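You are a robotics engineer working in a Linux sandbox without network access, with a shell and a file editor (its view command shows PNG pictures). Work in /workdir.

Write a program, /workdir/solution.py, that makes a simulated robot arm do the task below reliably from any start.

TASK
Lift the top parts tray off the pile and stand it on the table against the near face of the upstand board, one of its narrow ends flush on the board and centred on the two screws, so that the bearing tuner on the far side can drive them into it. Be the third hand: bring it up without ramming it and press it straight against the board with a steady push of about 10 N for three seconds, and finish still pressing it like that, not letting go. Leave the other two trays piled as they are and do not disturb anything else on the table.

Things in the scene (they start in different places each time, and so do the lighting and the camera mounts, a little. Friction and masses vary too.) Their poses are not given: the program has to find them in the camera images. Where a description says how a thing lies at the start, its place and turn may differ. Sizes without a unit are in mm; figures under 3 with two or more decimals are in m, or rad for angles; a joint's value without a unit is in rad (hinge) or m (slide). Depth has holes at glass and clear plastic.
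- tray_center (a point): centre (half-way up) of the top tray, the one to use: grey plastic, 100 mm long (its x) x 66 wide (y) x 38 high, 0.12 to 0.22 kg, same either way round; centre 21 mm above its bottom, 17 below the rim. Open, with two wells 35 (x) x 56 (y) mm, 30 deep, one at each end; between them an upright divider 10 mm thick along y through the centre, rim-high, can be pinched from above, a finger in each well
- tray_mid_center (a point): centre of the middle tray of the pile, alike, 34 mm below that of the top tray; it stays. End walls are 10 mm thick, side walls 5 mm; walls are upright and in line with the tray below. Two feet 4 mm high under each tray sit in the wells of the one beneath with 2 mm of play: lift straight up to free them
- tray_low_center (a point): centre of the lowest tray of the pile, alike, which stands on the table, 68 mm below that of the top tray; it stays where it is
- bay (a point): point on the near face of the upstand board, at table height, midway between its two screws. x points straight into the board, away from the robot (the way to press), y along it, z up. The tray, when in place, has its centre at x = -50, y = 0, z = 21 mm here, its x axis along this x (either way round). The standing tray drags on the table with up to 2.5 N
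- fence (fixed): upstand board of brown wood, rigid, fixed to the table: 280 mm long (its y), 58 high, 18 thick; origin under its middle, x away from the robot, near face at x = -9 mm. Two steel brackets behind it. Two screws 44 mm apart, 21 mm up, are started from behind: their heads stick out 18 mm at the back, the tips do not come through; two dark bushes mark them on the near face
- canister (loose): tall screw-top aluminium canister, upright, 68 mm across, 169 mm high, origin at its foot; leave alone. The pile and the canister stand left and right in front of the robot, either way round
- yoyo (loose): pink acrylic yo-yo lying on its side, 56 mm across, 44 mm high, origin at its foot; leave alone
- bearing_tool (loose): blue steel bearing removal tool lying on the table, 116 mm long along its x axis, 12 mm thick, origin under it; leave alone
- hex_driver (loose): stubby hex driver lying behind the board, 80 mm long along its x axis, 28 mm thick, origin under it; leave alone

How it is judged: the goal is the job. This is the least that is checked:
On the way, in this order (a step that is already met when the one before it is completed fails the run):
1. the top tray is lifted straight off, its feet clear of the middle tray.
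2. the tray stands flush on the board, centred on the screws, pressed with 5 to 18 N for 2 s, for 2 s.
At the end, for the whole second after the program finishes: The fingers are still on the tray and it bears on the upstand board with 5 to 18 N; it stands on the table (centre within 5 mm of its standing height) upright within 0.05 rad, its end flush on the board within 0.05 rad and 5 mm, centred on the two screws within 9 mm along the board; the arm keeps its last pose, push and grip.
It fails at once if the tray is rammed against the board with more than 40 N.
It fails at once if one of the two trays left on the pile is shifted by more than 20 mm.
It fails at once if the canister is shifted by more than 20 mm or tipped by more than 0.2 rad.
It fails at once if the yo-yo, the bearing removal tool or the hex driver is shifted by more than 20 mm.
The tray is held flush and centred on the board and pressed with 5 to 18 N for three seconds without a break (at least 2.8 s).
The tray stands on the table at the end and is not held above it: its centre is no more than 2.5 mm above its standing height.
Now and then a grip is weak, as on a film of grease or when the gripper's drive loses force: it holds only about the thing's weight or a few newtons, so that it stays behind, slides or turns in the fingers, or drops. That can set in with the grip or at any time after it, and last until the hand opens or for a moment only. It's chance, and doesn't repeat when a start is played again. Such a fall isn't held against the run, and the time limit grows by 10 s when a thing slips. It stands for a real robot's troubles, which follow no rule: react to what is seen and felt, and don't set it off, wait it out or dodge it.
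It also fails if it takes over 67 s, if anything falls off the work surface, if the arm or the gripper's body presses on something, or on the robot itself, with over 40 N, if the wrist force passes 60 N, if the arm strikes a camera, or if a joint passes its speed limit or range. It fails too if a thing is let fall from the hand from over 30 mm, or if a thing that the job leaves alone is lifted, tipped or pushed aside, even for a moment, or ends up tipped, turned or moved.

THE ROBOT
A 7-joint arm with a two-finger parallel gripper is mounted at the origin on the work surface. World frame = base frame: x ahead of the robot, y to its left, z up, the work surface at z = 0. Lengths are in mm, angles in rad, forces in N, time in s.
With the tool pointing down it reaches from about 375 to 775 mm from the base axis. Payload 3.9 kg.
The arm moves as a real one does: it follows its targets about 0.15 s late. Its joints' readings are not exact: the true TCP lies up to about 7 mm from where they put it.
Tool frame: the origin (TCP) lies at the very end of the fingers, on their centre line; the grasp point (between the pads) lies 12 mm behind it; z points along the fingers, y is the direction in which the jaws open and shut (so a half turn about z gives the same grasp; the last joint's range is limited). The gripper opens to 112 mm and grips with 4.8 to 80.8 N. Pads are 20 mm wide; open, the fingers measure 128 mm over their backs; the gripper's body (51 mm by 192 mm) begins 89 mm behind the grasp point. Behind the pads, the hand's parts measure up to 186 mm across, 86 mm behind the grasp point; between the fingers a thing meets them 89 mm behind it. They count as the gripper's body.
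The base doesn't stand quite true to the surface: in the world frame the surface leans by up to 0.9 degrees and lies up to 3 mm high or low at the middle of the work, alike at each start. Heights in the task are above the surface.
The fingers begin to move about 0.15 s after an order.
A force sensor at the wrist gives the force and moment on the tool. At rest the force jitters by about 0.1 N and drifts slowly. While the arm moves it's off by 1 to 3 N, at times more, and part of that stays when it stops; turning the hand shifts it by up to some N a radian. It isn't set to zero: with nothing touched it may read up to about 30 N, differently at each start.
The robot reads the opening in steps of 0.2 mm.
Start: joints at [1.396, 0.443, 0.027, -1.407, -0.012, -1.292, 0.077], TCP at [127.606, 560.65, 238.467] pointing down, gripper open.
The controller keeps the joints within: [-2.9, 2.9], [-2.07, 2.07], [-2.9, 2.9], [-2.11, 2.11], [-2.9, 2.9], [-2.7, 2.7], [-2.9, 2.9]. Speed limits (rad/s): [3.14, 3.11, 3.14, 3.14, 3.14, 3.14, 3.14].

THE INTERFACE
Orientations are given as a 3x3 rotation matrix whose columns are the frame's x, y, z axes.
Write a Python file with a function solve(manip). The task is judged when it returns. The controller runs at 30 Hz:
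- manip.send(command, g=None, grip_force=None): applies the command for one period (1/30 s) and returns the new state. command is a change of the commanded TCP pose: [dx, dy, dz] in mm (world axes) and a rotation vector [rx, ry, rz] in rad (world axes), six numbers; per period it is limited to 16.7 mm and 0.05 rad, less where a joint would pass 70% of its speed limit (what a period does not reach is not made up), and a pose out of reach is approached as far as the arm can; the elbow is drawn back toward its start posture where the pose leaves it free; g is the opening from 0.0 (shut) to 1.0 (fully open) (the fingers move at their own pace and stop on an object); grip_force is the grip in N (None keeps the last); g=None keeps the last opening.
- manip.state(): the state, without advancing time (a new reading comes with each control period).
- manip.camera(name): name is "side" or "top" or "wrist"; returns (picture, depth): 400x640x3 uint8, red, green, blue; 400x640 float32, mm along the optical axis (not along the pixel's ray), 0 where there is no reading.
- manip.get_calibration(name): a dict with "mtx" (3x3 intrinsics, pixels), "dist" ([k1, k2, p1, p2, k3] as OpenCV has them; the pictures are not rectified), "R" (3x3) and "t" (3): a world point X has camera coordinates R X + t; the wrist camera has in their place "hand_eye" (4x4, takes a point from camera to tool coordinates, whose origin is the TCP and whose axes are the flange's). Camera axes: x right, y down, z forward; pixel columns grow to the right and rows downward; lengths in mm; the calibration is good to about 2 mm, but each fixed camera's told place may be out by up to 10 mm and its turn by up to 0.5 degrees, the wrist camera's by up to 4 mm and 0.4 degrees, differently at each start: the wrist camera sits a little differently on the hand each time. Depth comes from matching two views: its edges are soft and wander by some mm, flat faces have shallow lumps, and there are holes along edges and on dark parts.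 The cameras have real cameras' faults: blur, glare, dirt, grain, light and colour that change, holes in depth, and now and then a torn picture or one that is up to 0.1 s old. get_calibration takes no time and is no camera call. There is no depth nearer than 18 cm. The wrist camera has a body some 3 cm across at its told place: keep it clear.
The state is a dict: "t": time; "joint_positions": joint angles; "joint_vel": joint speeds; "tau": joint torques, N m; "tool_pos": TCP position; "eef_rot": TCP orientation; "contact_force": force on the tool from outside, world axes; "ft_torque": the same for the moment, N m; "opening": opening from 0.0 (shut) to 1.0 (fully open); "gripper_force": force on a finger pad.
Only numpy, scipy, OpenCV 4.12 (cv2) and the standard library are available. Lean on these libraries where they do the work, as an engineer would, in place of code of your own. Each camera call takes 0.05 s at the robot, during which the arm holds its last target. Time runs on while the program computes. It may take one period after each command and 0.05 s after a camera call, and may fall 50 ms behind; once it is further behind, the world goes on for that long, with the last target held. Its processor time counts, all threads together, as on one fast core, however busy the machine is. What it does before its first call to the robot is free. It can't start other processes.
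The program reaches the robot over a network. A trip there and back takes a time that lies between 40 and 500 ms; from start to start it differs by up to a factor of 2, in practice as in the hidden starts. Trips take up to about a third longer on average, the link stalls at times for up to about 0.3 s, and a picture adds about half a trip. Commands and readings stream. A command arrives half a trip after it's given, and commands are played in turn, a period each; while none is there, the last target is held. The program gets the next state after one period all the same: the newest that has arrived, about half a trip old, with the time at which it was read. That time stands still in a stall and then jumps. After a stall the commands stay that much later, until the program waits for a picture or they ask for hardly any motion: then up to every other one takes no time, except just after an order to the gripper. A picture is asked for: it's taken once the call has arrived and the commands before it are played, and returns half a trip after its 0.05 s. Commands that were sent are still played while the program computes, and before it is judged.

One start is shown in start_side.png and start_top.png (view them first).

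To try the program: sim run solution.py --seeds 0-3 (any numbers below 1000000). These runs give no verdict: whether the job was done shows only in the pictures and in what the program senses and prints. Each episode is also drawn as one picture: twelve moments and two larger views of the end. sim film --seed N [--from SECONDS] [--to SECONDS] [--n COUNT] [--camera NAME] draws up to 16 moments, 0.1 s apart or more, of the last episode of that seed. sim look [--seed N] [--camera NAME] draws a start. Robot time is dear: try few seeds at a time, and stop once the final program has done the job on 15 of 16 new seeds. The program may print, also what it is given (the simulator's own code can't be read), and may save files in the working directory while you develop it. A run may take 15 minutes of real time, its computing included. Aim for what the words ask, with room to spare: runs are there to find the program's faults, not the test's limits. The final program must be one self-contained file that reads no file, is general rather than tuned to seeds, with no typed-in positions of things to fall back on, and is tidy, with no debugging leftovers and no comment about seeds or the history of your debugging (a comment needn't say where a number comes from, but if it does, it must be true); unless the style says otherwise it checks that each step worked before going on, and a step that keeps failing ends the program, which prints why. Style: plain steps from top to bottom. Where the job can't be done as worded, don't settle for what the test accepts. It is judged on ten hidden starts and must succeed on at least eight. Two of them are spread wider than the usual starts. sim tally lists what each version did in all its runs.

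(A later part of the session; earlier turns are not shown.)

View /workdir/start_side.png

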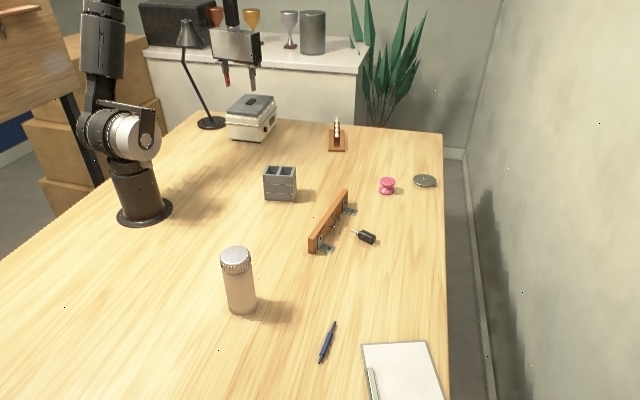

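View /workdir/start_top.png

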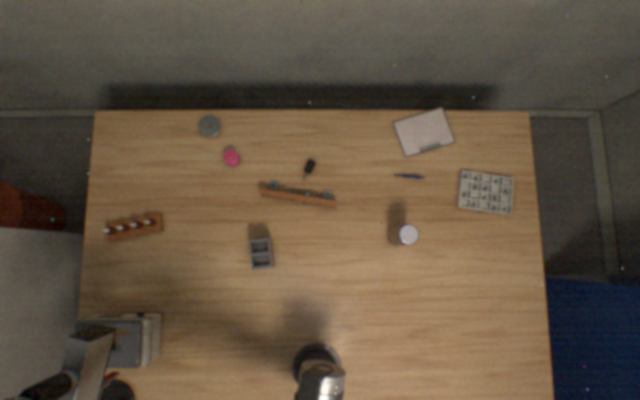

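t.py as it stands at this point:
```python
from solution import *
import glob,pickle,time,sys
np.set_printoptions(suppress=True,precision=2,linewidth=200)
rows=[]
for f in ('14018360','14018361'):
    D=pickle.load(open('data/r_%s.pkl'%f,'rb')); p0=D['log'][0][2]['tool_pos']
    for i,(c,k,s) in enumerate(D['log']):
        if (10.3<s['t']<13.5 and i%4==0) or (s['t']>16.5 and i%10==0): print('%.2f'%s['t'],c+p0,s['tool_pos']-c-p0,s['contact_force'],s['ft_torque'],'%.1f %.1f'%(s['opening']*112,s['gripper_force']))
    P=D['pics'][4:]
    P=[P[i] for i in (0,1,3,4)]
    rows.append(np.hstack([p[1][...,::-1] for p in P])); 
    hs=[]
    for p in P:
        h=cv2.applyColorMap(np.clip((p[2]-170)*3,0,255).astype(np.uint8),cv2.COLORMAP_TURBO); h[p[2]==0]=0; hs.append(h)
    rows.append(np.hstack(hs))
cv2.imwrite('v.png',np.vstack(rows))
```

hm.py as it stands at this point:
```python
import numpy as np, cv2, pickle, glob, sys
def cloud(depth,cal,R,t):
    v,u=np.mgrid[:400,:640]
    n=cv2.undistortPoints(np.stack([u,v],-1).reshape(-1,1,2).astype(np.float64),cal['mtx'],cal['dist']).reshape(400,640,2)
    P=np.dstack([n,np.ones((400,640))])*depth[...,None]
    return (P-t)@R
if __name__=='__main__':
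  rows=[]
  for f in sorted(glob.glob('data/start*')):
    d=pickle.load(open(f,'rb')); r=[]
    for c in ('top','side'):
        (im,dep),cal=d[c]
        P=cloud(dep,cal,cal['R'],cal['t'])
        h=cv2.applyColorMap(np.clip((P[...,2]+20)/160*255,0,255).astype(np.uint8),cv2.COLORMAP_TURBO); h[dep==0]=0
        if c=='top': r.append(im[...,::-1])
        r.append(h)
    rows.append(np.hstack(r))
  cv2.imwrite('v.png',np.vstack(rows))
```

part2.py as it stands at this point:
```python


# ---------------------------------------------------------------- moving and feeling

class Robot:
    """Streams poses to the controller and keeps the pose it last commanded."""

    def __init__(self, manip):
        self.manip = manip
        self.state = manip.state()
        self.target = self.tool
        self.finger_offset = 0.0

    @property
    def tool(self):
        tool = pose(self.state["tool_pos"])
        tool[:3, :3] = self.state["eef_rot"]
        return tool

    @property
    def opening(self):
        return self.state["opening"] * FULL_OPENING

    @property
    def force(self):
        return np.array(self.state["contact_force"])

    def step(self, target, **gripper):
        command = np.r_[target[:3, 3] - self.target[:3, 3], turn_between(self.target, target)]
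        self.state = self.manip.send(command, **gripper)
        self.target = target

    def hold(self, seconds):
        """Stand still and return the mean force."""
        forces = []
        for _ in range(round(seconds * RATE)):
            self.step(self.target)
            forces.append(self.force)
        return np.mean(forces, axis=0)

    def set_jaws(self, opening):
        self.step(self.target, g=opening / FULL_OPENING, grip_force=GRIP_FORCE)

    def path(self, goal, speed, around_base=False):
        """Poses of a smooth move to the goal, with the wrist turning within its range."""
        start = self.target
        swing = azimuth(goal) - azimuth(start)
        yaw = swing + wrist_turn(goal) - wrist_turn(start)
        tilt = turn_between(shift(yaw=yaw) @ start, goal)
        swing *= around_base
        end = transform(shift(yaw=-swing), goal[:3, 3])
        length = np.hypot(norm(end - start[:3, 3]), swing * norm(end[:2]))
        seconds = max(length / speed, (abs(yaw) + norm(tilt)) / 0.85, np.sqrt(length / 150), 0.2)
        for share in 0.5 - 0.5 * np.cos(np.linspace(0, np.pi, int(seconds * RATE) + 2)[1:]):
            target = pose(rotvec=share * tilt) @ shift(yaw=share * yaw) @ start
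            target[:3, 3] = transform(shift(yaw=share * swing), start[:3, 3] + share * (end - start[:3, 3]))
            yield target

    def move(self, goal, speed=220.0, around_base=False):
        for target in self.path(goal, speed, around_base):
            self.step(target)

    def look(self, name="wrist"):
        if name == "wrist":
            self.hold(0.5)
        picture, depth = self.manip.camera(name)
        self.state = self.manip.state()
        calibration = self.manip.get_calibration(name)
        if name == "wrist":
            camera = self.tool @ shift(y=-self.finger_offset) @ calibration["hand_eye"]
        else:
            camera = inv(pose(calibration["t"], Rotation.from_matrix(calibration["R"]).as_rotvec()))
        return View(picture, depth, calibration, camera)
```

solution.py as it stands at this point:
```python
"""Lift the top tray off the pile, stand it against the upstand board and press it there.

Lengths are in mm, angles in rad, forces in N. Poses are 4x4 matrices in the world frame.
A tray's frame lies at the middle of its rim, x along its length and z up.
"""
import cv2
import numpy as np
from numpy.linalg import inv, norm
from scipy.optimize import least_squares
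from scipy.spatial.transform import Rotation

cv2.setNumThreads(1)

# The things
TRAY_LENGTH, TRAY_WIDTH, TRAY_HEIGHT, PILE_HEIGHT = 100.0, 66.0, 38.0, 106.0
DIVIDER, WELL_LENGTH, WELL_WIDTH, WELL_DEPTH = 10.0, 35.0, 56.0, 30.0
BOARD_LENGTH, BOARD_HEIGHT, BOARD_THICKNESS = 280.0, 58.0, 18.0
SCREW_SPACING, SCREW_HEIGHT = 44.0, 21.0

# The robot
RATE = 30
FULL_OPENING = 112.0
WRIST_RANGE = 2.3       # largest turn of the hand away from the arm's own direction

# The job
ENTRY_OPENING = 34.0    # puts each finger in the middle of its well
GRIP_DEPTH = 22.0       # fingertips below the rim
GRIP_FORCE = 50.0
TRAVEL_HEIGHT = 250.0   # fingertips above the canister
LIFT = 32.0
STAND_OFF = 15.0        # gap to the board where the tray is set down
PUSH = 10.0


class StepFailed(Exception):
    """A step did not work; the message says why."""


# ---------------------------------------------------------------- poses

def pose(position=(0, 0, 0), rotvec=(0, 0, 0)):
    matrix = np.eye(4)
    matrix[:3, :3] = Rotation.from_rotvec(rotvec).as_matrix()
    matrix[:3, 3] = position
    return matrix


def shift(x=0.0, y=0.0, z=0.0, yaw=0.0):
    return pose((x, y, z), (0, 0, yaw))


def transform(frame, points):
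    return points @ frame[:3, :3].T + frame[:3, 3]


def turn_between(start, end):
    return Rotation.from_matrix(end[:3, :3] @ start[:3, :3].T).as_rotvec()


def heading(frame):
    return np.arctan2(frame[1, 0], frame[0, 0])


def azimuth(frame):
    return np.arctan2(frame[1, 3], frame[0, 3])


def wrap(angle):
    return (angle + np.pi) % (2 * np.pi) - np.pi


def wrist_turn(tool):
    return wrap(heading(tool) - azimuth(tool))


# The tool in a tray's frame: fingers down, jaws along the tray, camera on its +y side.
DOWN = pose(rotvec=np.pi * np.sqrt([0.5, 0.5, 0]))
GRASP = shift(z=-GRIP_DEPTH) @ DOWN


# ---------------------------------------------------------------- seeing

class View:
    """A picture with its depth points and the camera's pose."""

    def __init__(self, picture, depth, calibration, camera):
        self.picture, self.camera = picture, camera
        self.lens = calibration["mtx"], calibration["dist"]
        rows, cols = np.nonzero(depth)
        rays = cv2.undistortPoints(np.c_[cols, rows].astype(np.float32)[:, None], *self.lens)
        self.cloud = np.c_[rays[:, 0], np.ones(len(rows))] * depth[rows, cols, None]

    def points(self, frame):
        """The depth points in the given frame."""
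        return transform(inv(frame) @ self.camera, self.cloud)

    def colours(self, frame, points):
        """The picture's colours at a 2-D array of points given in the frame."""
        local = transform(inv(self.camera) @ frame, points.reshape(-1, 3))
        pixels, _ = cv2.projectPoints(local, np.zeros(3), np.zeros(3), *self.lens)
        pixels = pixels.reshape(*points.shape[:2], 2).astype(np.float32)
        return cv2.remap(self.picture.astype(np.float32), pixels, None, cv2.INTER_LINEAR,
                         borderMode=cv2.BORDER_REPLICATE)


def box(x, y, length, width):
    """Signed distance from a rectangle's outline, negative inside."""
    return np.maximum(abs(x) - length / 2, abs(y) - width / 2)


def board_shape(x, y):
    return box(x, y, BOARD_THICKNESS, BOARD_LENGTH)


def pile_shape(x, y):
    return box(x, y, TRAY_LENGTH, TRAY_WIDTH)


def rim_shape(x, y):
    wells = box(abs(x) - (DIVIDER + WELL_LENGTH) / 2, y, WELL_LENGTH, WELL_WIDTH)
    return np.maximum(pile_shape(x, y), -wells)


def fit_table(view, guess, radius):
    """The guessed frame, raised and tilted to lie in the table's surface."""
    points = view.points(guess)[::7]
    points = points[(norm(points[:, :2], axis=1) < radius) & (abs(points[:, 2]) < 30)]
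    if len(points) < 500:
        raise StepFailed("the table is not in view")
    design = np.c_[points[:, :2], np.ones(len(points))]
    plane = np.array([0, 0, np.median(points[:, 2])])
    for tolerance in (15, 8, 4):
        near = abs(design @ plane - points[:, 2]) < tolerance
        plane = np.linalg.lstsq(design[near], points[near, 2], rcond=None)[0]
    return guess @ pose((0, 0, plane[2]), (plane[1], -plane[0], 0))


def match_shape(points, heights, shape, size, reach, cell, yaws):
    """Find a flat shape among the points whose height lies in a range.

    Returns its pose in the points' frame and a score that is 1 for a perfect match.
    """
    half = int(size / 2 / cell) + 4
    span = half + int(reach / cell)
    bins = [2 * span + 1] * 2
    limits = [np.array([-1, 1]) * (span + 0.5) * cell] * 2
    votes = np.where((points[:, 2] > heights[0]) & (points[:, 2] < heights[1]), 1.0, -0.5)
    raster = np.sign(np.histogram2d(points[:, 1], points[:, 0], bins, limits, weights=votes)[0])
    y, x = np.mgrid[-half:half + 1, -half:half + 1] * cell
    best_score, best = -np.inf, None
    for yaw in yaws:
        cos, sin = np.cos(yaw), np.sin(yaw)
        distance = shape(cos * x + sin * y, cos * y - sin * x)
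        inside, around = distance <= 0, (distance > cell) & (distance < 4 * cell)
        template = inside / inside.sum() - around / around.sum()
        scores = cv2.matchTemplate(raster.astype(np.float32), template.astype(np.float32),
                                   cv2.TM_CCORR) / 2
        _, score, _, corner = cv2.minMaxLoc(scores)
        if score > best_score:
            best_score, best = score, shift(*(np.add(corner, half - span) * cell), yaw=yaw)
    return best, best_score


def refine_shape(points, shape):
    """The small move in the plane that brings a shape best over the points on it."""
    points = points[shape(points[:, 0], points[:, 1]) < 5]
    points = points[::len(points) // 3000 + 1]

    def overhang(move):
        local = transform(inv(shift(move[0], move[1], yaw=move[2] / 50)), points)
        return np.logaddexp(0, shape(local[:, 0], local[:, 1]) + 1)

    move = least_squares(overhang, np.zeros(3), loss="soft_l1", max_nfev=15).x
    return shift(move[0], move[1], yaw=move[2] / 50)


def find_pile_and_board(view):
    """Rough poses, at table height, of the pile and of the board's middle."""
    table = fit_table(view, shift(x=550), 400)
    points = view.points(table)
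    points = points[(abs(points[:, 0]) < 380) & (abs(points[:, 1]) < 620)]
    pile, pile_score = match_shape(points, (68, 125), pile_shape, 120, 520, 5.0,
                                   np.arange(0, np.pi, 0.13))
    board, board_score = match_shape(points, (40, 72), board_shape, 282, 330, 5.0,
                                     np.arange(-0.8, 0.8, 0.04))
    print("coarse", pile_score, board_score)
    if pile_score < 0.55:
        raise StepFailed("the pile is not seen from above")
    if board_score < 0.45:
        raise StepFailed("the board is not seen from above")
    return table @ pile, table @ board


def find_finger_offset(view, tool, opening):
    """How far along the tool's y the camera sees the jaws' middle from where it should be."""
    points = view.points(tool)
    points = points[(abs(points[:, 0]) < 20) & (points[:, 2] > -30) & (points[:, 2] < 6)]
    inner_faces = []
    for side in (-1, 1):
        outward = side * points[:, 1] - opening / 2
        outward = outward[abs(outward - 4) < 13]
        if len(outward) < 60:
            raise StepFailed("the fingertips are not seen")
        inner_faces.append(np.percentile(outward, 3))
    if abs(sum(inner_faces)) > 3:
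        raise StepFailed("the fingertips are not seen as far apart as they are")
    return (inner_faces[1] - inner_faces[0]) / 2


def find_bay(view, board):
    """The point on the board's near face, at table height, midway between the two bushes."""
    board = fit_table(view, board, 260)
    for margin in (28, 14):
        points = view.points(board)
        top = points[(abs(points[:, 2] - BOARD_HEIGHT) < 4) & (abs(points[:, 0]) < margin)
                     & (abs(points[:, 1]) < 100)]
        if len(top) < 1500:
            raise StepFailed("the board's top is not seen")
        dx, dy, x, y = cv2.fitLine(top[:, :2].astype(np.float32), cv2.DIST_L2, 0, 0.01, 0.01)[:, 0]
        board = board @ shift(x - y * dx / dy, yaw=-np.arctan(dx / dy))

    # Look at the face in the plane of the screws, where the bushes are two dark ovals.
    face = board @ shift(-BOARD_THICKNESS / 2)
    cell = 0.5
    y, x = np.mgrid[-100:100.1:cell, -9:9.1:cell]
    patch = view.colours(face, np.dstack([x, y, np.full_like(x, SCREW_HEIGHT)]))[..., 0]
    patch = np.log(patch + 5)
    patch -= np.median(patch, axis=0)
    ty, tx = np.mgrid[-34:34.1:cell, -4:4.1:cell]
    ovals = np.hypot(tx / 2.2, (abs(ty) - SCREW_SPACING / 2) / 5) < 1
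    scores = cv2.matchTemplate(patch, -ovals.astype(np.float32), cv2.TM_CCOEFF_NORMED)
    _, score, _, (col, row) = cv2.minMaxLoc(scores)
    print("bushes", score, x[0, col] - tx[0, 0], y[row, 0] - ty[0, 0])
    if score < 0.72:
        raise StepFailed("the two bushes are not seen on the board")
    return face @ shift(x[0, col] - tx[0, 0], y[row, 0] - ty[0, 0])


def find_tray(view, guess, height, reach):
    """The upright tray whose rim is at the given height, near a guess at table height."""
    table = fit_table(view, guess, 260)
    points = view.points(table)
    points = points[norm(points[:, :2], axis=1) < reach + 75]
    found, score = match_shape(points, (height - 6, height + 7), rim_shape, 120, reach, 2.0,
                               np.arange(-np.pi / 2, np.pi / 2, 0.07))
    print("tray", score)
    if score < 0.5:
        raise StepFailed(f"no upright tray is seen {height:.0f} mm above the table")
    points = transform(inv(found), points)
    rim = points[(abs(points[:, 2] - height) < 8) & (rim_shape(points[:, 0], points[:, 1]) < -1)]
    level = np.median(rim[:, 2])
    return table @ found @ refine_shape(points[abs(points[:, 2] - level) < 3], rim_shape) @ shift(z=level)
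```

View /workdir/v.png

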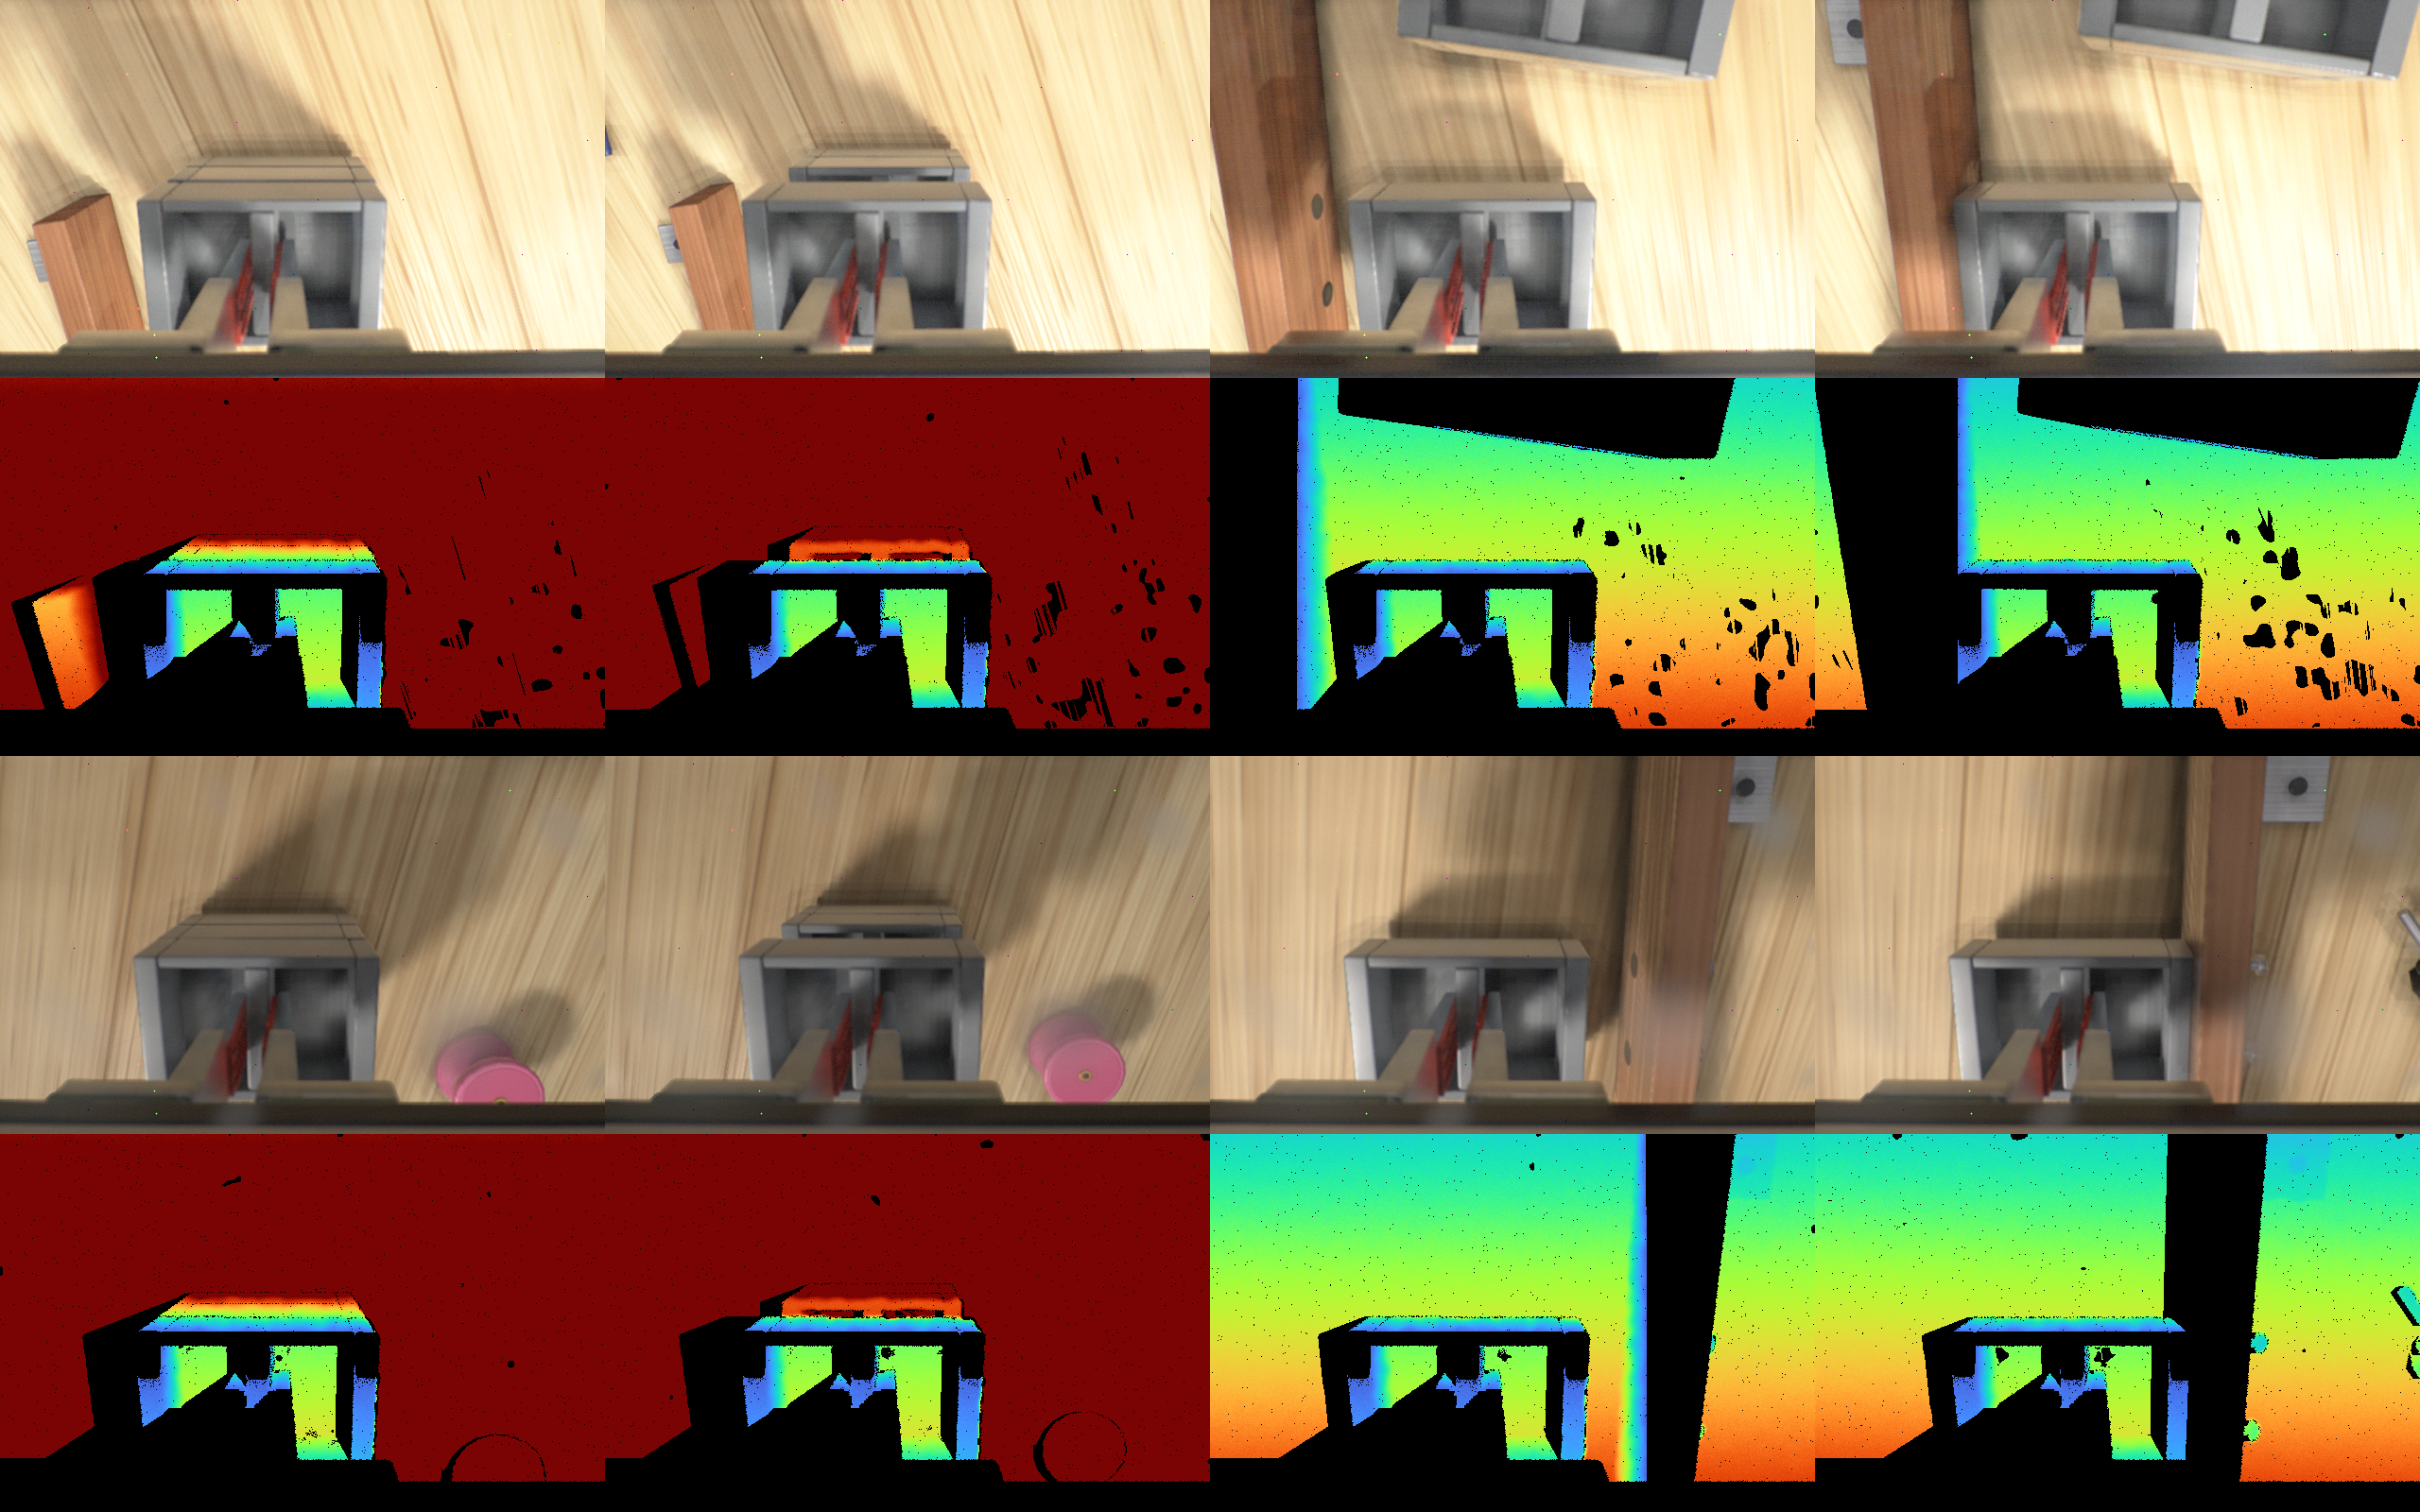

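```bash
cd /workdir; python3 - <<'E'
s=open('part1.py').read()
s=s[:s.index('# The job')]+'''# The job
ENTRY_OPENING = 34.0    # puts each finger in the middle of its well
EASED_OPENING = 11.0    # lets the tray stand on its own weight between the pads
GRIP_DEPTH = 22.0       # fingertips below the rim
GRIP_FORCE = 30.0
CLEAR_HEIGHT = 210.0    # fingertips above the canister
VIEW_HEIGHT = 170.0     # fingertips while looking at the tray
LIFT = 32.0             # clears what is below, even if the tray slides to the fingertips
STAND_OFF = 12.0        # gap to the board where the tray is set down
PUSH = 11.0             # 10 N on the board and about 1 N that the table's drag takes
PRESS_TIME = 3.5
ATTEMPTS = 4

'''+s[s.index('\nclass StepFailed'):]
s=s.replace('''    return face @ shift(x[0, col] - tx[0, 0], y[row, 0] - ty[0, 0])''','''    return face @ shift(y=y[row, 0] - ty[0, 0])''').replace("tx / 2.2","tx / 1.9")
s=s[:s.index('def find_tray')]+'''def find_tray(view, guess, heights, reach):
    """The upright tray near a guess at table height, with its rim at one of the heights."""
    table = fit_table(view, guess, 260)
    points = view.points(table)
    points = points[norm(points[:, :2], axis=1) < reach + 75]
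    for height in heights:
        found, score = match_shape(points, (height - 6, height + 7), rim_shape, 120, reach, 2.0,
                                   np.arange(-np.pi / 2, np.pi / 2, 0.07))
        print("tray", height, score) #DEV
        if score > 0.5:
            points = transform(inv(found), points)
            on_rim = (abs(points[:, 2] - height) < 8) & (rim_shape(points[:, 0], points[:, 1]) < -1)
            level = np.median(points[on_rim, 2])
            nudge = refine_shape(points[abs(points[:, 2] - level) < 3], rim_shape)
            return table @ found @ nudge @ shift(z=level)
    raise StepFailed("no upright tray is seen")


def find_tray_in_hand(view, tool):
    """The tray between the fingers. They leave it free to slide and to roll about its length.

    The wells' floor gives its height and roll, the wall on the camera's side its place across.
    """
    gripped = tool @ inv(GRASP)
    x, y, z = view.points(gripped).T
    floor = ((abs(abs(x) - (DIVIDER + WELL_LENGTH) / 2) < 12) & (abs(y) < 19)
             & (z < 8 - WELL_DEPTH) & (z > -WELL_DEPTH - GRIP_DEPTH - 4))
    if floor.sum() < 600:
        raise StepFailed("the tray's floor is not seen in the hand")
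    line = cv2.fitLine(np.c_[y, z][floor].astype(np.float32), cv2.DIST_HUBER, 0.7, 0.01, 0.001)
    dy, dz, y0, z0 = line[:, 0]
    tray = gripped @ pose((0, y0, z0), (np.arctan(dz / dy), 0, 0)) @ shift(z=WELL_DEPTH)
    x, y, z = view.points(tray).T
    wall = (abs(x) < 40) & (abs(y - TRAY_WIDTH / 2) < 14) & (z > -26) & (z < -10)
    print("  inhand n", floor.sum(), wall.sum(), np.median(abs(z[floor] + WELL_DEPTH))) #DEV
    if np.median(abs(z[floor] + WELL_DEPTH)) > 1.0 or wall.sum() < 200:
        raise StepFailed("the tray's shape is not seen in the hand")
    return tray @ shift(y=np.median(y[wall]) - TRAY_WIDTH / 2)
'''
s=s.replace('print("coarse", pile_score, board_score)','print("coarse", pile_score, board_score) #DEV').replace("y[row, 0] - ty[0, 0])\n    if","y[row, 0] - ty[0, 0]) #DEV\n    if")
open('part1.py','w').write(s)
E
cat > t.py <<'E'
from part1 import *
import glob,pickle,time,sys
np.set_printoptions(suppress=True,precision=2,linewidth=200)
def tp(s):
    T=pose(s['tool_pos']);T[:3,:3]=s['eef_rot'];return T
for f,e in (('14018360',686),('14018361',555)):
    D=pickle.load(open('data/r_%s.pkl'%f,'rb')); cal=D['cal']['wrist'];H=cal['hand_eye']
    bay,place,tray=pickle.load(open(sorted(glob.glob('data/exp_%d*'%(e//10)))[0],'rb'))
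    n,im,dep,st,_=D['pics'][1];T=tp(st);o=find_finger_offset(View(im,dep,cal,T@H),T,st['opening']*112)
    for n,im,dep,st,_ in D['pics'][4:]:
        T=tp(st); v=View(im,dep,cal,T@shift(y=-o)@H); t=find_tray_in_hand(v,T); d=inv(T@inv(GRASP))@t
        tb=fit_table(v,t@shift(z=-(inv(bay)@t)[2,3]),200)
        print(st['t'],d[:3,3],'roll %.3f'%d[2,1],'in bay',(inv(bay)@t)[:3,3],'above table',(inv(tb)@t)[2], 'vs pile',(inv(tray)@t)[:3,3])
for f in sorted(glob.glob('data/start*')):
    d=pickle.load(open(f,'rb'))
    for c in ('top','side'):
        (im,dep),k=d[c];E=np.eye(4);E[:3,:3]=k['R'];E[:3,3]=k['t']
        try: a,b=find_pile_and_board(View(im,dep,k,inv(E))); print(c,a[:3,3],heading(a),b[:3,3],heading(b))
        except StepFailed as e: print(e)
E
python3 t.py
```

```text
  inhand n 5449 1920 0.42548024832487386
12.2833 [ 0.   -0.5   1.98] roll 0.003 in bay [-106.71 -117.7   107.94] above table [  0.     0.     1.   107.58] vs pile [-0.14 -0.91  2.61]
  inhand n 5477 1907 0.43017455236508795
13.8917 [ 0.   -0.48  2.  ] roll -0.000 in bay [-106.64 -117.66  140.01] above table [  0.     0.     1.   139.54] vs pile [-0.18 -0.9  34.69]
  inhand n 5471 1840 0.41475753657479686
15.5083 [-0.   -0.47  2.02] roll 0.001 in bay [-74.83   1.48 140.19] above table [ -0.     0.     1.   140.58] vs pile [ -15.65 -123.24   35.12]
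  inhand n 5476 1887 0.4430039145417055
17.1417 [ 0.   -0.48  1.98] roll 0.002 in bay [-74.9    0.88  44.78] above table [-0.    0.    1.   45.45] vs pile [ -15.73 -122.82  -60.28]
  inhand n 5406 1948 0.438642937511176
38.8667 [ 0.   -0.33  2.01] roll 0.003 in bay [-51.71   0.71  42.19] above table [ 0.01  0.01  1.   43.11] vs pile [ -38.74 -125.79  -62.85]
  inhand n 5055 1871 0.4360537168456915
12.5167 [ 0.   -1.3  -0.52] roll -0.000 in bay [ 27.56 344.18 104.1 ] above table [  0.     0.     1.   106.11] vs pile [ 0.29 -1.19 -0.03]
  inhand n 5054 1789 0.41686137519015176
14.2333 [ 0.   -1.29 -0.52] roll -0.002 in bay [ 27.53 344.13 136.1 ] above table [  0.    -0.     1.   138.11] vs pile [ 0.18 -1.07 31.97]
  inhand n 4829 1761 0.4380321864472023
17.425 [ 0.   -1.33 -0.43] roll -0.003 in bay [-75.09  -1.87 136.43] above table [ -0.    -0.     1.   136.61] vs pile [-136.99 -334.88   33.62]
  inhand n 4983 1839 0.43419719026383063
19.15 [ 0.   -1.18 -0.43] roll -0.005 in bay [-74.63  -0.91  42.5 ] above table [ 0.  -0.   1.  42.8] vs pile [-136.2  -334.44  -60.31]
  inhand n 4888 1832 0.42825777928511854
40.025 [-0.   -1.24 -0.39] roll -0.005 in bay [-50.56  -1.04  42.58] above table [-0.01 -0.01  1.   43.15] vs pile [-112.27 -337.01  -60.16]
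coarse 0.8738688230514526 0.8352905511856079
top [ 465.01 -205.      5.07] 2.339957018534212 [654.99  20.     8.21] -0.20003310532881532
coarse 0.6263636350631714 0.6340935230255127
side [ 460.02 -190.     -9.74] 2.339924726269037 [654.98  30.    -5.54] -0.20005709559523638
coarse 0.8851417303085327 0.8719562292098999
top [ 555.   -165.     -0.06] 2.7299795727405334 [694.99 -75.     1.39] -0.240017089667573
coarse 0.574919581413269 0.698072075843811
side [ 545.   -160.     -3.33] 2.729998991865332 [685.   -70.    -2.73] -0.2400023064408412
coarse 0.8135170936584473 0.7676756381988525
top [ 450.01 -334.98  -12.95] 0.25997013041270434 [694.99 159.99  -6.85] 0.19996857067462614
coarse 0.6823995113372803 0.6947835683822632
side [ 460.   -350.     -8.54] 0.2600112324053148 [700.   160.    -7.27] 0.20000988627932945
```

```bash
cd /workdir; sed -i 's/^GRIP_DEPTH = 22.0/GRIP_DEPTH = 21.0/' part1.py
python3 - <<'E'
s=open('part2.py').read()
a=s.index('    def move('); 
s=s[:a]+'''    def move(self, goal, speed=220.0, around_base=False, stop=lambda: False):
        """Move smoothly at a mean speed. Returns True if the stop condition ended the move."""
        for target in self.path(goal, speed, around_base):
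            self.step(target)
            if stop():
                return True
        return False

    def creep(self, direction, distance, speed, stop):
        """Move slowly along a line. Returns True if the stop condition ended the move."""
        for _ in range(int(distance / speed * RATE)):
            self.step(shift(*direction * speed / RATE) @ self.target)
            if stop():
                return True
        return False

    def look(self, name="wrist"):
        picture, depth = self.manip.camera(name)
        self.state = self.manip.state()
        calibration = self.manip.get_calibration(name)
        if name == "wrist":
            camera = self.tool @ shift(y=-self.finger_offset) @ calibration["hand_eye"]
        else:
            turn = Rotation.from_matrix(calibration["R"]).as_rotvec()
            camera = inv(pose(calibration["t"], turn))
        return View(picture, depth, calibration, camera)

    def measure(self, find, cameras=("wrist",) * 3):
        """Apply a finder to new pictures until it succeeds."""
        for name in cameras:
            try:
                return find(self.look(name))
            except StepFailed as failure:
                last_failure = failure
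        raise last_failure

    def measure_twice(self, find):
        """Apply a finder until two wrist pictures in a row give the same place."""
        previous = self.measure(find)
        for _ in range(3):
            found = self.measure(find)
            if norm(found[:3, 3] - previous[:3, 3]) < 2.5:
                return found
            previous = found
        raise StepFailed("successive pictures disagree")

'''
s=s.replace('''        self.finger_offset = 0.0
''','''        self.finger_offset = 0.0
''').replace('''    def step(self''','''    def is_empty(self):
        return self.opening < DIVIDER - 3

    def step(self''')
open('part2.py','w').write(s)
E
cat > part3.py <<'E'

# ---------------------------------------------------------------- the steps

def locate_bay(robot, board, facing):
    """Measure the bay with the hand turned as it will be for pressing, so camera errors cancel."""
    robot.set_jaws(ENTRY_OPENING)
    robot.move(board @ shift(-135, z=CLEAR_HEIGHT) @ facing @ DOWN, around_base=True)
    robot.hold(SETTLE)
    robot.finger_offset = robot.measure(
        lambda view: find_finger_offset(view, robot.tool, robot.opening))
    return robot.measure_twice(lambda view: find_bay(view, board))


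def easier_way_round(tray, place):
    """Of the tray's two like frames, the one within the wrist's range with less turning."""
    def effort(frame):
        turn = wrist_turn(frame @ DOWN)
        return abs(turn) > WRIST_RANGE, abs(turn - wrist_turn(place @ DOWN))
    return min(tray, tray @ shift(yaw=np.pi), key=effort)


def locate_tray(robot, guess, place, heights, reach):
    """Measure the tray from straight above it, starting from a guess at table height."""
    for _ in range(3):
        guess = easier_way_round(guess, place)
        robot.move(guess @ shift(y=-30, z=VIEW_HEIGHT) @ DOWN)
        robot.hold(SETTLE)
        tray = robot.measure_twice(lambda view: find_tray(view, guess, heights, reach))
        tray = easier_way_round(tray, place)
        offset = inv(guess) @ tray
        if norm(offset[:2, 3]) < 30 and abs(heading(offset)) < 0.4:
            return tray
        guess = tray @ shift(z=-offset[2, 3])
    raise StepFailed("the tray is not seen where it was a moment ago")


def grip_divider(robot, tray):
    robot.move(tray @ shift(z=12) @ GRASP @ shift(z=-GRIP_DEPTH), speed=120)
    robot.hold(0.3)
    free = robot.force
    if robot.move(tray @ GRASP, speed=25, stop=lambda: robot.force[2] - free[2] > 10):
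        raise StepFailed("the fingers met something on their way into the wells")
    robot.hold(0.3)
    close_on_divider(robot)


def close_on_divider(robot):
    robot.set_jaws(0)
    for _ in range(2 * RATE):
        robot.step(robot.target)
        if abs(robot.opening - DIVIDER) < 1.5 and robot.state["gripper_force"] > 0.7 * GRIP_FORCE:
            return
    raise StepFailed(f"no firm grip on the divider (opening {robot.opening:.1f} mm, "
                     f"{robot.state['gripper_force']:.0f} N)")


def held_tray(robot):
    """The pose of the tray in the hand, once the arm has come to rest."""
    robot.hold(SETTLE)
    return robot.measure(lambda view: find_tray_in_hand(view, robot.tool))


def sag_in_hand(robot):
    """How far the tray's lowest edge hangs below where the grip should hold it."""
    try:
        slip = GRASP @ inv(robot.tool_after(held_tray)) if False else None
    except StepFailed:
        return GRIP_DEPTH
E
cat > part3.py <<'E'

# ---------------------------------------------------------------- the steps

def locate_bay(robot, board, facing):
    """Measure the bay with the hand turned as it will be for pressing, so camera errors cancel."""
    robot.set_jaws(ENTRY_OPENING)
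    robot.move(board @ shift(-135, z=CLEAR_HEIGHT) @ facing @ DOWN, around_base=True)
    robot.hold(SETTLE)
    robot.finger_offset = robot.measure(
        lambda view: find_finger_offset(view, robot.tool, robot.opening))
    return robot.measure_twice(lambda view: find_bay(view, board))


def easier_way_round(tray, place):
    """Of the tray's two like frames, the one within the wrist's range with less turning."""
    def effort(frame):
        turn = wrist_turn(frame @ DOWN)
        return abs(turn) > WRIST_RANGE, abs(turn - wrist_turn(place @ DOWN))
    return min(tray, tray @ shift(yaw=np.pi), key=effort)


def locate_tray(robot, guess, place, heights, reach):
    """Measure the tray from straight above it, starting from a guess at table height."""
    for _ in range(3):
        guess = easier_way_round(guess, place)
        robot.move(guess @ shift(y=-30, z=VIEW_HEIGHT) @ DOWN)
        robot.hold(SETTLE)
        tray = robot.measure_twice(lambda view: find_tray(view, guess, heights, reach))
        tray = easier_way_round(tray, place)
        offset = inv(guess) @ tray
        if norm(offset[:2, 3]) < 40 and abs(heading(offset)) < 0.6:
            return tray
        guess = tray @ shift(z=-offset[2, 3])
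    raise StepFailed("the tray is not seen where it was a moment ago")


def close_on_divider(robot):
    robot.set_jaws(0)
    for _ in range(2 * RATE):
        robot.step(robot.target)
        if abs(robot.opening - DIVIDER) < 1.5 and robot.state["gripper_force"] > 0.7 * GRIP_FORCE:
            return
    raise StepFailed(f"no firm grip on the divider (opening {robot.opening:.1f} mm, "
                     f"{robot.state['gripper_force']:.0f} N)")


def grip(robot, tray):
    """Put a finger into each well and pinch the divider."""
    robot.move(tray @ shift(z=12) @ DOWN, speed=120)
    robot.hold(0.3)
    free = robot.force
    if robot.move(tray @ GRASP, speed=25, stop=lambda: robot.force[2] - free[2] > 10):
        raise StepFailed("the fingers met something on their way into the wells")
    robot.hold(0.3)
    print("grip at", robot.state["t"], (inv(tray) @ robot.tool)[:3, 3]) #DEV
    close_on_divider(robot)


def move_with_tray(robot, tray_goal, speed):
    if robot.move(tray_goal @ GRASP, speed, stop=robot.is_empty):
        raise StepFailed("the tray slipped out of the fingers")


def check_in_hand(robot, table):
    """Look at the held tray. Returns its slip from the planned grip and its gap to the table.

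    If it hangs too far askew to be measured, the slip is None.
    """
    def find(view):
        tray = find_tray_in_hand(view, robot.tool)
        below = table @ shift(*(inv(table) @ tray)[:2, 3])
        height = (inv(fit_table(view, below, 180)) @ tray)[2, 3]
        return GRASP @ inv(robot.tool) @ tray, height - TRAY_HEIGHT

    robot.hold(SETTLE)
    try:
        slip, gap = robot.measure(find)
    except StepFailed:
        slip, gap = None, None
    if robot.is_empty():
        raise StepFailed("the tray slipped out of the fingers")
    print("in hand", robot.state["t"], None if slip is None else (slip[:3, 3], round(slip[2, 1], 3), round(gap, 2))) #DEV
    return slip, gap


def sag(slip):
    """How far the tray's lowest edge may hang below its planned place in the hand."""
    if slip is None:
        return GRIP_DEPTH
    return abs(slip[2, 1]) * TRAY_WIDTH / 2 - slip[2, 3]


def is_secure(slip):
    return slip is not None and sag(slip) < 5 and abs(slip[2, 1]) < 0.05


def lower_until_touch(robot, up, gap, speed):
    """Lower the tray through a gap, the last part slowly and until its weight is taken."""
    slow_part = min(gap, 1.2 * speed)
    robot.move(shift(*-up * (gap - slow_part)) @ robot.target, speed=30)
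    robot.sync()
    free = robot.hold(0.15)
    touched = robot.creep(-up, slow_part + 0.7 * speed, speed, lambda: (robot.force - free) @ up > 2)
    print("touched", touched, robot.state["t"], robot.force - free) #DEV


def lift(robot, tray, table):
    """Lift the tray straight up. If it slides in the fingers, put it back."""
    move_with_tray(robot, tray @ shift(z=7), speed=9)
    move_with_tray(robot, tray @ shift(z=LIFT), speed=40)
    slip, _ = check_in_hand(robot, table)
    if not is_secure(slip):
        lower_until_touch(robot, tray[:3, 2], LIFT - sag(slip), speed=4)
        raise StepFailed("the tray slid in the fingers as it was lifted")


def carry(robot, bay, facing):
    """Bring the tray in front of the bay, passing over neither the board nor its far side."""
    x, y, z = (inv(bay) @ robot.target @ inv(GRASP))[:3, 3]
    front = -TRAY_LENGTH / 2 - STAND_OFF
    if abs(y) > 40:
        height = max(z, PILE_HEIGHT + LIFT)
        if height > z + 10:
            move_with_tray(robot, shift(z=height - z) @ robot.target @ inv(GRASP), speed=100)
        if x > front - 20:
            corner = bay @ shift(front - 30, np.clip(y, -220, 220), height) @ facing
            move_with_tray(robot, corner, speed=140)
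        move_with_tray(robot, bay @ shift(front - 10, 0, height) @ facing, speed=140)
    move_with_tray(robot, bay @ shift(front, 0, TRAY_HEIGHT + LIFT) @ facing, speed=80)


def set_down(robot, bay):
    """Stand the tray on the table, then ease the jaws so that only its own weight bears on it.

    Any extra load would add friction, which the wrist would feel as if it came from the board.
    """
    slip, gap = check_in_hand(robot, bay)
    if is_secure(slip):
        across = (inv(bay) @ robot.target @ inv(GRASP) @ slip)[1, 3]
        above = shift(*(-across * bay[:3, 1] - (gap - 8) * bay[:3, 2])) @ robot.target
        move_with_tray(robot, above @ inv(GRASP), speed=50)
        lower_until_touch(robot, bay[:3, 2], 8, speed=2)
    else:
        lower_until_touch(robot, bay[:3, 2], LIFT - sag(slip), speed=4)
    robot.set_jaws(EASED_OPENING)
    check_standing(robot, bay)


def check_standing(robot, bay):
    """Make sure that the tray stands upright on the table in line with the screws."""
    slip, gap = check_in_hand(robot, bay)
    if slip is None or slip[2, 3] < -9:
        raise StepFailed("the tray has slid toward the fingertips")
    tray = inv(bay) @ robot.tool @ inv(GRASP) @ slip
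    print("standing", tray[:3, 3], tray[:2, 2] * 1000, heading(tray)) #DEV
    if abs(gap) > 2 or norm(tray[:2, 2]) > 0.04:
        raise StepFailed("the tray does not stand flat on the table")
    if abs(tray[1, 3]) > 5:
        raise StepFailed(f"the tray stands {abs(tray[1, 3]):.0f} mm off the screws' middle")


def press(robot, bay):
    """Slide the tray up to the board, grip it firmly again and press it steadily."""
    forward = bay[:3, 0]
    free = robot.hold(0.3)

    def push():
        return (free - robot.force) @ forward

    def gap():
        return -(inv(bay) @ robot.tool)[0, 3] - TRAY_LENGTH / 2

    print("slide", robot.state["t"]) #DEV
    if not (robot.creep(forward, gap() - 4, 6, lambda: push() > 6)
            or robot.creep(forward, 14, 2, lambda: push() > 4.5)):
        raise StepFailed("the board is not felt")
    print("contact", robot.state["t"], gap(), push()) #DEV
    if abs(gap()) > 5:
        raise StepFailed(f"the tray met something {gap():.0f} mm before the board")
    close_on_divider(robot)

    start = steady_since = robot.state["t"]
    while robot.state["t"] - steady_since < PRESS_TIME:
        speed = np.clip(PUSH_GAIN * (PUSH - push()), -1.5, 1.5)
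        robot.step(shift(*forward * speed / RATE) @ robot.target)
        if abs(push() - PUSH) > 2.5:
            steady_since = robot.state["t"]
        if abs(robot.opening - DIVIDER) > 2:
            raise StepFailed("the jaws gave way under the push")
        if robot.state["t"] - start > 12:
            raise StepFailed("the push does not settle")
    check_standing(robot, bay)
    print("end", robot.state["t"], robot.force - free, gap()) #DEV
    if abs(push() - PUSH) > 4:
        raise StepFailed("the push did not last")
    return push()


def let_go(robot, table):
    """Open the jaws and rise. Returns the point on the table below where the tray was held."""
    robot.set_jaws(ENTRY_OPENING)
    held = inv(table) @ robot.tool @ inv(GRASP)
    robot.hold(0.5)
    rise = max(PILE_HEIGHT - (inv(table) @ robot.target)[2, 3], 40)
    robot.move(shift(*table[:3, 2] * rise) @ robot.target, speed=80)
    return table @ shift(*held[:2, 3], yaw=heading(held))


def solve(manip):
    np.set_printoptions(suppress=True, precision=2) #DEV
    robot = Robot(manip)
    try:
        pile, board = robot.measure(find_pile_and_board, ("top", "top", "side", "side"))
        # Press with the wrist camera on the pile's side, away from the tall canister.
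        facing = shift(yaw=0 if (inv(board) @ pile)[1, 3] > 0 else np.pi)
        bay = locate_bay(robot, board, facing)
        print("bay", bay[:3, 3], heading(bay), "pile", (inv(bay) @ pile)[:3, 3], "off", robot.finger_offset) #DEV

        guess, heights, reach = pile, [PILE_HEIGHT], 40
        for _ in range(ATTEMPTS):
            tray = locate_tray(robot, guess, bay @ facing, heights, reach)
            try:
                grip(robot, tray)
                lift(robot, tray, bay)
                carry(robot, bay, facing)
                set_down(robot, bay)
                push = press(robot, bay)
                print(f"Done: the tray is held against the board, pushed with {push:.1f} N.")
                return
            except StepFailed as failure:
                print(f"Letting go to grip afresh: {failure}.")
                print(robot.state["t"]) #DEV
                guess, heights, reach = let_go(robot, bay), [TRAY_HEIGHT, PILE_HEIGHT], 130
        print(f"Stopped: the tray could not be put in place in {ATTEMPTS} attempts.")
    except StepFailed as failure:
        print(f"Stopped: {failure}.")
E
python3 - <<'E'
s=open('part2.py').read()
s=s.replace('''    def set_jaws''','''    def sync(self):
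        """Wait until the arm has come to rest and the readings have caught up with it."""
        self.hold(0.2)
        for _ in range(RATE):
            if norm(self.tool[:3, 3] - self.target[:3, 3]) < 1.5:
                break
            self.step(self.target)

    def set_jaws''')
open('part2.py','w').write(s)
s=open('part1.py').read()
s=s.replace("PRESS_TIME =","PUSH_GAIN = 0.2         # mm/s for each newton that the push is short\nPRESS_TIME =").replace("FULL_OPENING = 112.0\n","FULL_OPENING = 112.0\nSETTLE = 0.5            # s for the arm to come to rest before a picture\n")
open('part1.py','w').write(s)
E
cat > mk.sh <<'E'
cat part1.py part2.py part3.py > full.py; grep -v '#DEV$' full.py > solution.py; cat full.py dev.py > e.py
E
sh mk.sh; sim run e.py --seeds 1-4
```

```text
seed 1: ran (35.68 s, 0.34 s of it while the program computed)
  peaks (forces smoothed over 0.04 s; joint_speed as a share of its limit): {'wrist_N': 19.24, 'joint_speed': 0.23}
  printed:
    TAG 14343131
    coarse 0.8135170936584473 0.7676756381988525
    bushes 0.876032292842865 1.0 -4.0
    bushes 0.8759723901748657 1.0 -3.5
    bay [690.8  155.3    0.29] 0.22393874676111125 pile [-343.85 -424.58   -5.62] off -2.834996518818677
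    tray 106.0 0.7669965624809265
    tray 106.0 0.7557312250137329
    grip at 10.7 [ -0.19  -0.3  -20.3 ]
      inhand n 5164 1758 0.4246091914629062
    in hand 13.4583 (array([-0.  ,  0.4 ,  0.77]), np.float64(0.003), np.float64(101.34))
      inhand n 5217 1703 0.42952000491411013
    in hand 18.8 (array([0.  , 0.51, 0.8 ]), np.float64(0.002), np.float64(34.0))
    touched True 21.3333 [-0.04 -0.01  2.38]
      inhand n 5222 1761 0.42772916157230156
    in hand 22.1333 (array([0.  , 0.66, 1.65]), np.float64(-0.003), np.float64(-0.03))
    standing [-61.9    0.56  37.55] [ 0.17 -1.85] -3.1415253139448907
    slide 22.4333
    contact 26.0 0.7885345690948498 4.687136287424215
      inhand n 5281 1884 0.446211030893096
    in hand 34.2333 (array([-0.  , -0.4 ,  2.19]), np.float64(0.003), np.float64(-0.07))
    standing [-51.19   1.21  37.61] [8.95 4.65] 3.1413533781523126
    end 34.2333 [-11.44  -1.53   3.54] 1.4009230755350472
    Done: the tray is held against the board, pushed with 11.4 N.
seed 2: ran (30.22 s, 0.33 s of it while the program computed)
  peaks (forces smoothed over 0.04 s; joint_speed as a share of its limit): {'wrist_N': 15.67, 'joint_speed': 0.22}
  printed:
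    TAG 14343130
    coarse 0.8738688230514526 0.8352905511856079
    bushes 0.8494189977645874 1.0 5.5
    bushes 0.8447244763374329 1.0 5.5
    bay [641.09  28.56  -1.23] -0.20876727424910005 pile [-123.75 -264.93    9.61] off 0.5342226297800258
    tray 106.0 0.7584258913993835
    tray 106.0 0.7574381828308105
    grip at 9.8667 [  0.19  -0.29 -20.53]
      inhand n 5313 1359 0.4289768893282542
    in hand 12.6167 (array([ 0.  , -0.25, -3.19]), np.float64(-0.041), np.float64(97.38))
      inhand n 5340 1315 0.43940962679296547
    in hand 16.1 (array([ 0.  , -0.1 , -3.19]), np.float64(-0.045), np.float64(29.63))
    touched True 18.0333 [-0.21  0.25  2.16]
      inhand n 5003 1735 0.42947292621641964
    in hand 18.875 (array([-0.  , -1.2 , -3.92]), np.float64(0.001), np.float64(-0.03))
    standing [-61.88   1.42  37.6 ] [-0.18  2.53] 3.1414878996675677
    slide 19.1667
    contact 23.5083 -0.4124369748268464 4.587862652204643
      inhand n 5058 1744 0.46501728904935646
    in hand 28.8 (array([-0.  , -1.34, -4.09]), np.float64(0.011), np.float64(-0.06))
    standing [-49.94   1.33  37.44] [ 7.15 12.95] 3.141568168834095
    end 28.8 [-10.41   3.    10.57] 0.0646247042923278
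    Done: the tray is held against the board, pushed with 10.7 N.
seed 3: ran (31.72 s, 0.33 s of it while the program computed)
  peaks (forces smoothed over 0.04 s; joint_speed as a share of its limit): {'wrist_N': 13.98, 'joint_speed': 0.49}
  printed:
    TAG 14343131
    coarse 0.8044266104698181 0.7825735807418823
    bushes 0.7785531878471375 1.5 13.0
    bushes 0.7877792716026306 1.5 13.0
    bay [710.74   7.62   0.84] 0.04178542561628215 pile [-192.91 -289.78    8.2 ] off -0.25834829073760424
    tray 106.0 0.7406508922576904
    tray 106.0 0.729280948638916
    grip at 10.2917 [ -0.35  -0.05 -20.27]
      inhand n 4823 1624 0.44106421121958306
    in hand 13.0417 (array([ 0.  , -1.38, -0.36]), np.float64(0.004), np.float64(100.46))
      inhand n 4643 1630 0.43550002089969553
    in hand 16.8333 (array([ 0.  , -1.27, -0.38]), np.float64(0.003), np.float64(30.7))
    touched False 19.8583 [ 0.1  -0.18 -0.03]
      inhand n 4647 1646 0.44085132481711753
    in hand 20.6417 (array([ 0.  , -1.21, -0.13]), np.float64(0.002), np.float64(-0.07))
    standing [-62.     0.29  38.42] [0.4  3.46] 3.1415780353842
    slide 20.9417
    contact 24.4417 1.3533546329140336 4.590180996848647
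      inhand n 4818 1679 0.455765308547484
    in hand 30.2833 (array([-0.  , -1.4 , -0.53]), np.float64(0.004), np.float64(-0.09))
    standing [-51.79   0.48  37.92] [7.81 6.52] -3.1414234639862406
    end 30.2833 [-11.05  -0.26   8.07] 1.9452851349963112
    Done: the tray is held against the board, pushed with 10.9 N.
seed 4: ran (38.05 s, 0.47 s of it while the program computed)
  peaks (forces smoothed over 0.04 s; joint_speed as a share of its limit): {'wrist_N': 17.34, 'joint_speed': 0.56}
  printed:
    TAG 14343129
    coarse 0.806458592414856 0.8237417936325073
    bushes 0.8855538964271545 1.0 1.0
    bushes 0.8831197619438171 1.0 1.5
    bay [677.77 -23.23  -4.41] -0.20670608419134848 pile [-106.44 -310.22    0.01] off 0.005471698982788181
    tray 106.0 0.7672158479690552
    tray 106.0 0.7482787370681763
    grip at 10.4167 [ -0.35  -0.05 -20.29]
    Letting go to grip afresh: the tray slipped out of the fingers.
    12.35
    tray 38.0 0.14181160926818848
    tray 106.0 0.7378734946250916
    tray 38.0 0.14757822453975677
    tray 106.0 0.7303466796875
    grip at 17.525 [ -0.05   0.   -20.25]
      inhand n 4616 1741 0.4212579581877378
    in hand 20.1583 (array([ 0.  , -1.16, -0.57]), np.float64(0.002), np.float64(100.4))
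      inhand n 4564 1725 0.4299735381814571
    in hand 23.9167 (array([ 0.  , -1.04, -0.6 ]), np.float64(0.0), np.float64(30.21))
    touched False 26.8833 [-0.15  0.12  0.37]
      inhand n 4440 1834 0.4243663903277053
    in hand 27.6083 (array([ 0.  , -1.24, -1.13]), np.float64(0.003), np.float64(-0.03))
    standing [-61.75   0.62  38.13] [-0.64  3.91] 3.141571782136921
    slide 27.9
    contact 31.575 0.8300100038899245 4.501490189766714
      inhand n 4589 1746 0.43261837170956596
    in hand 36.6417 (array([-0.  , -1.44, -0.95]), np.float64(0.005), np.float64(-0.06))
    standing [-51.28   0.81  37.99] [7.47 7.64] 3.141335472843838
    end 36.6417 [-11.56   3.03  12.11] 1.4256063933406722
    Done: the tray is held against the board, pushed with 11.7 N.
seed 1 drawn, picture: /workdir/pics/film_12_1.png
seed 2 drawn, picture: /workdir/pics/film_12_2.png
seed 3 drawn, picture: /workdir/pics/film_12_3.png
seed 4 drawn, picture: /workdir/pics/film_12_4.png
4 run
```

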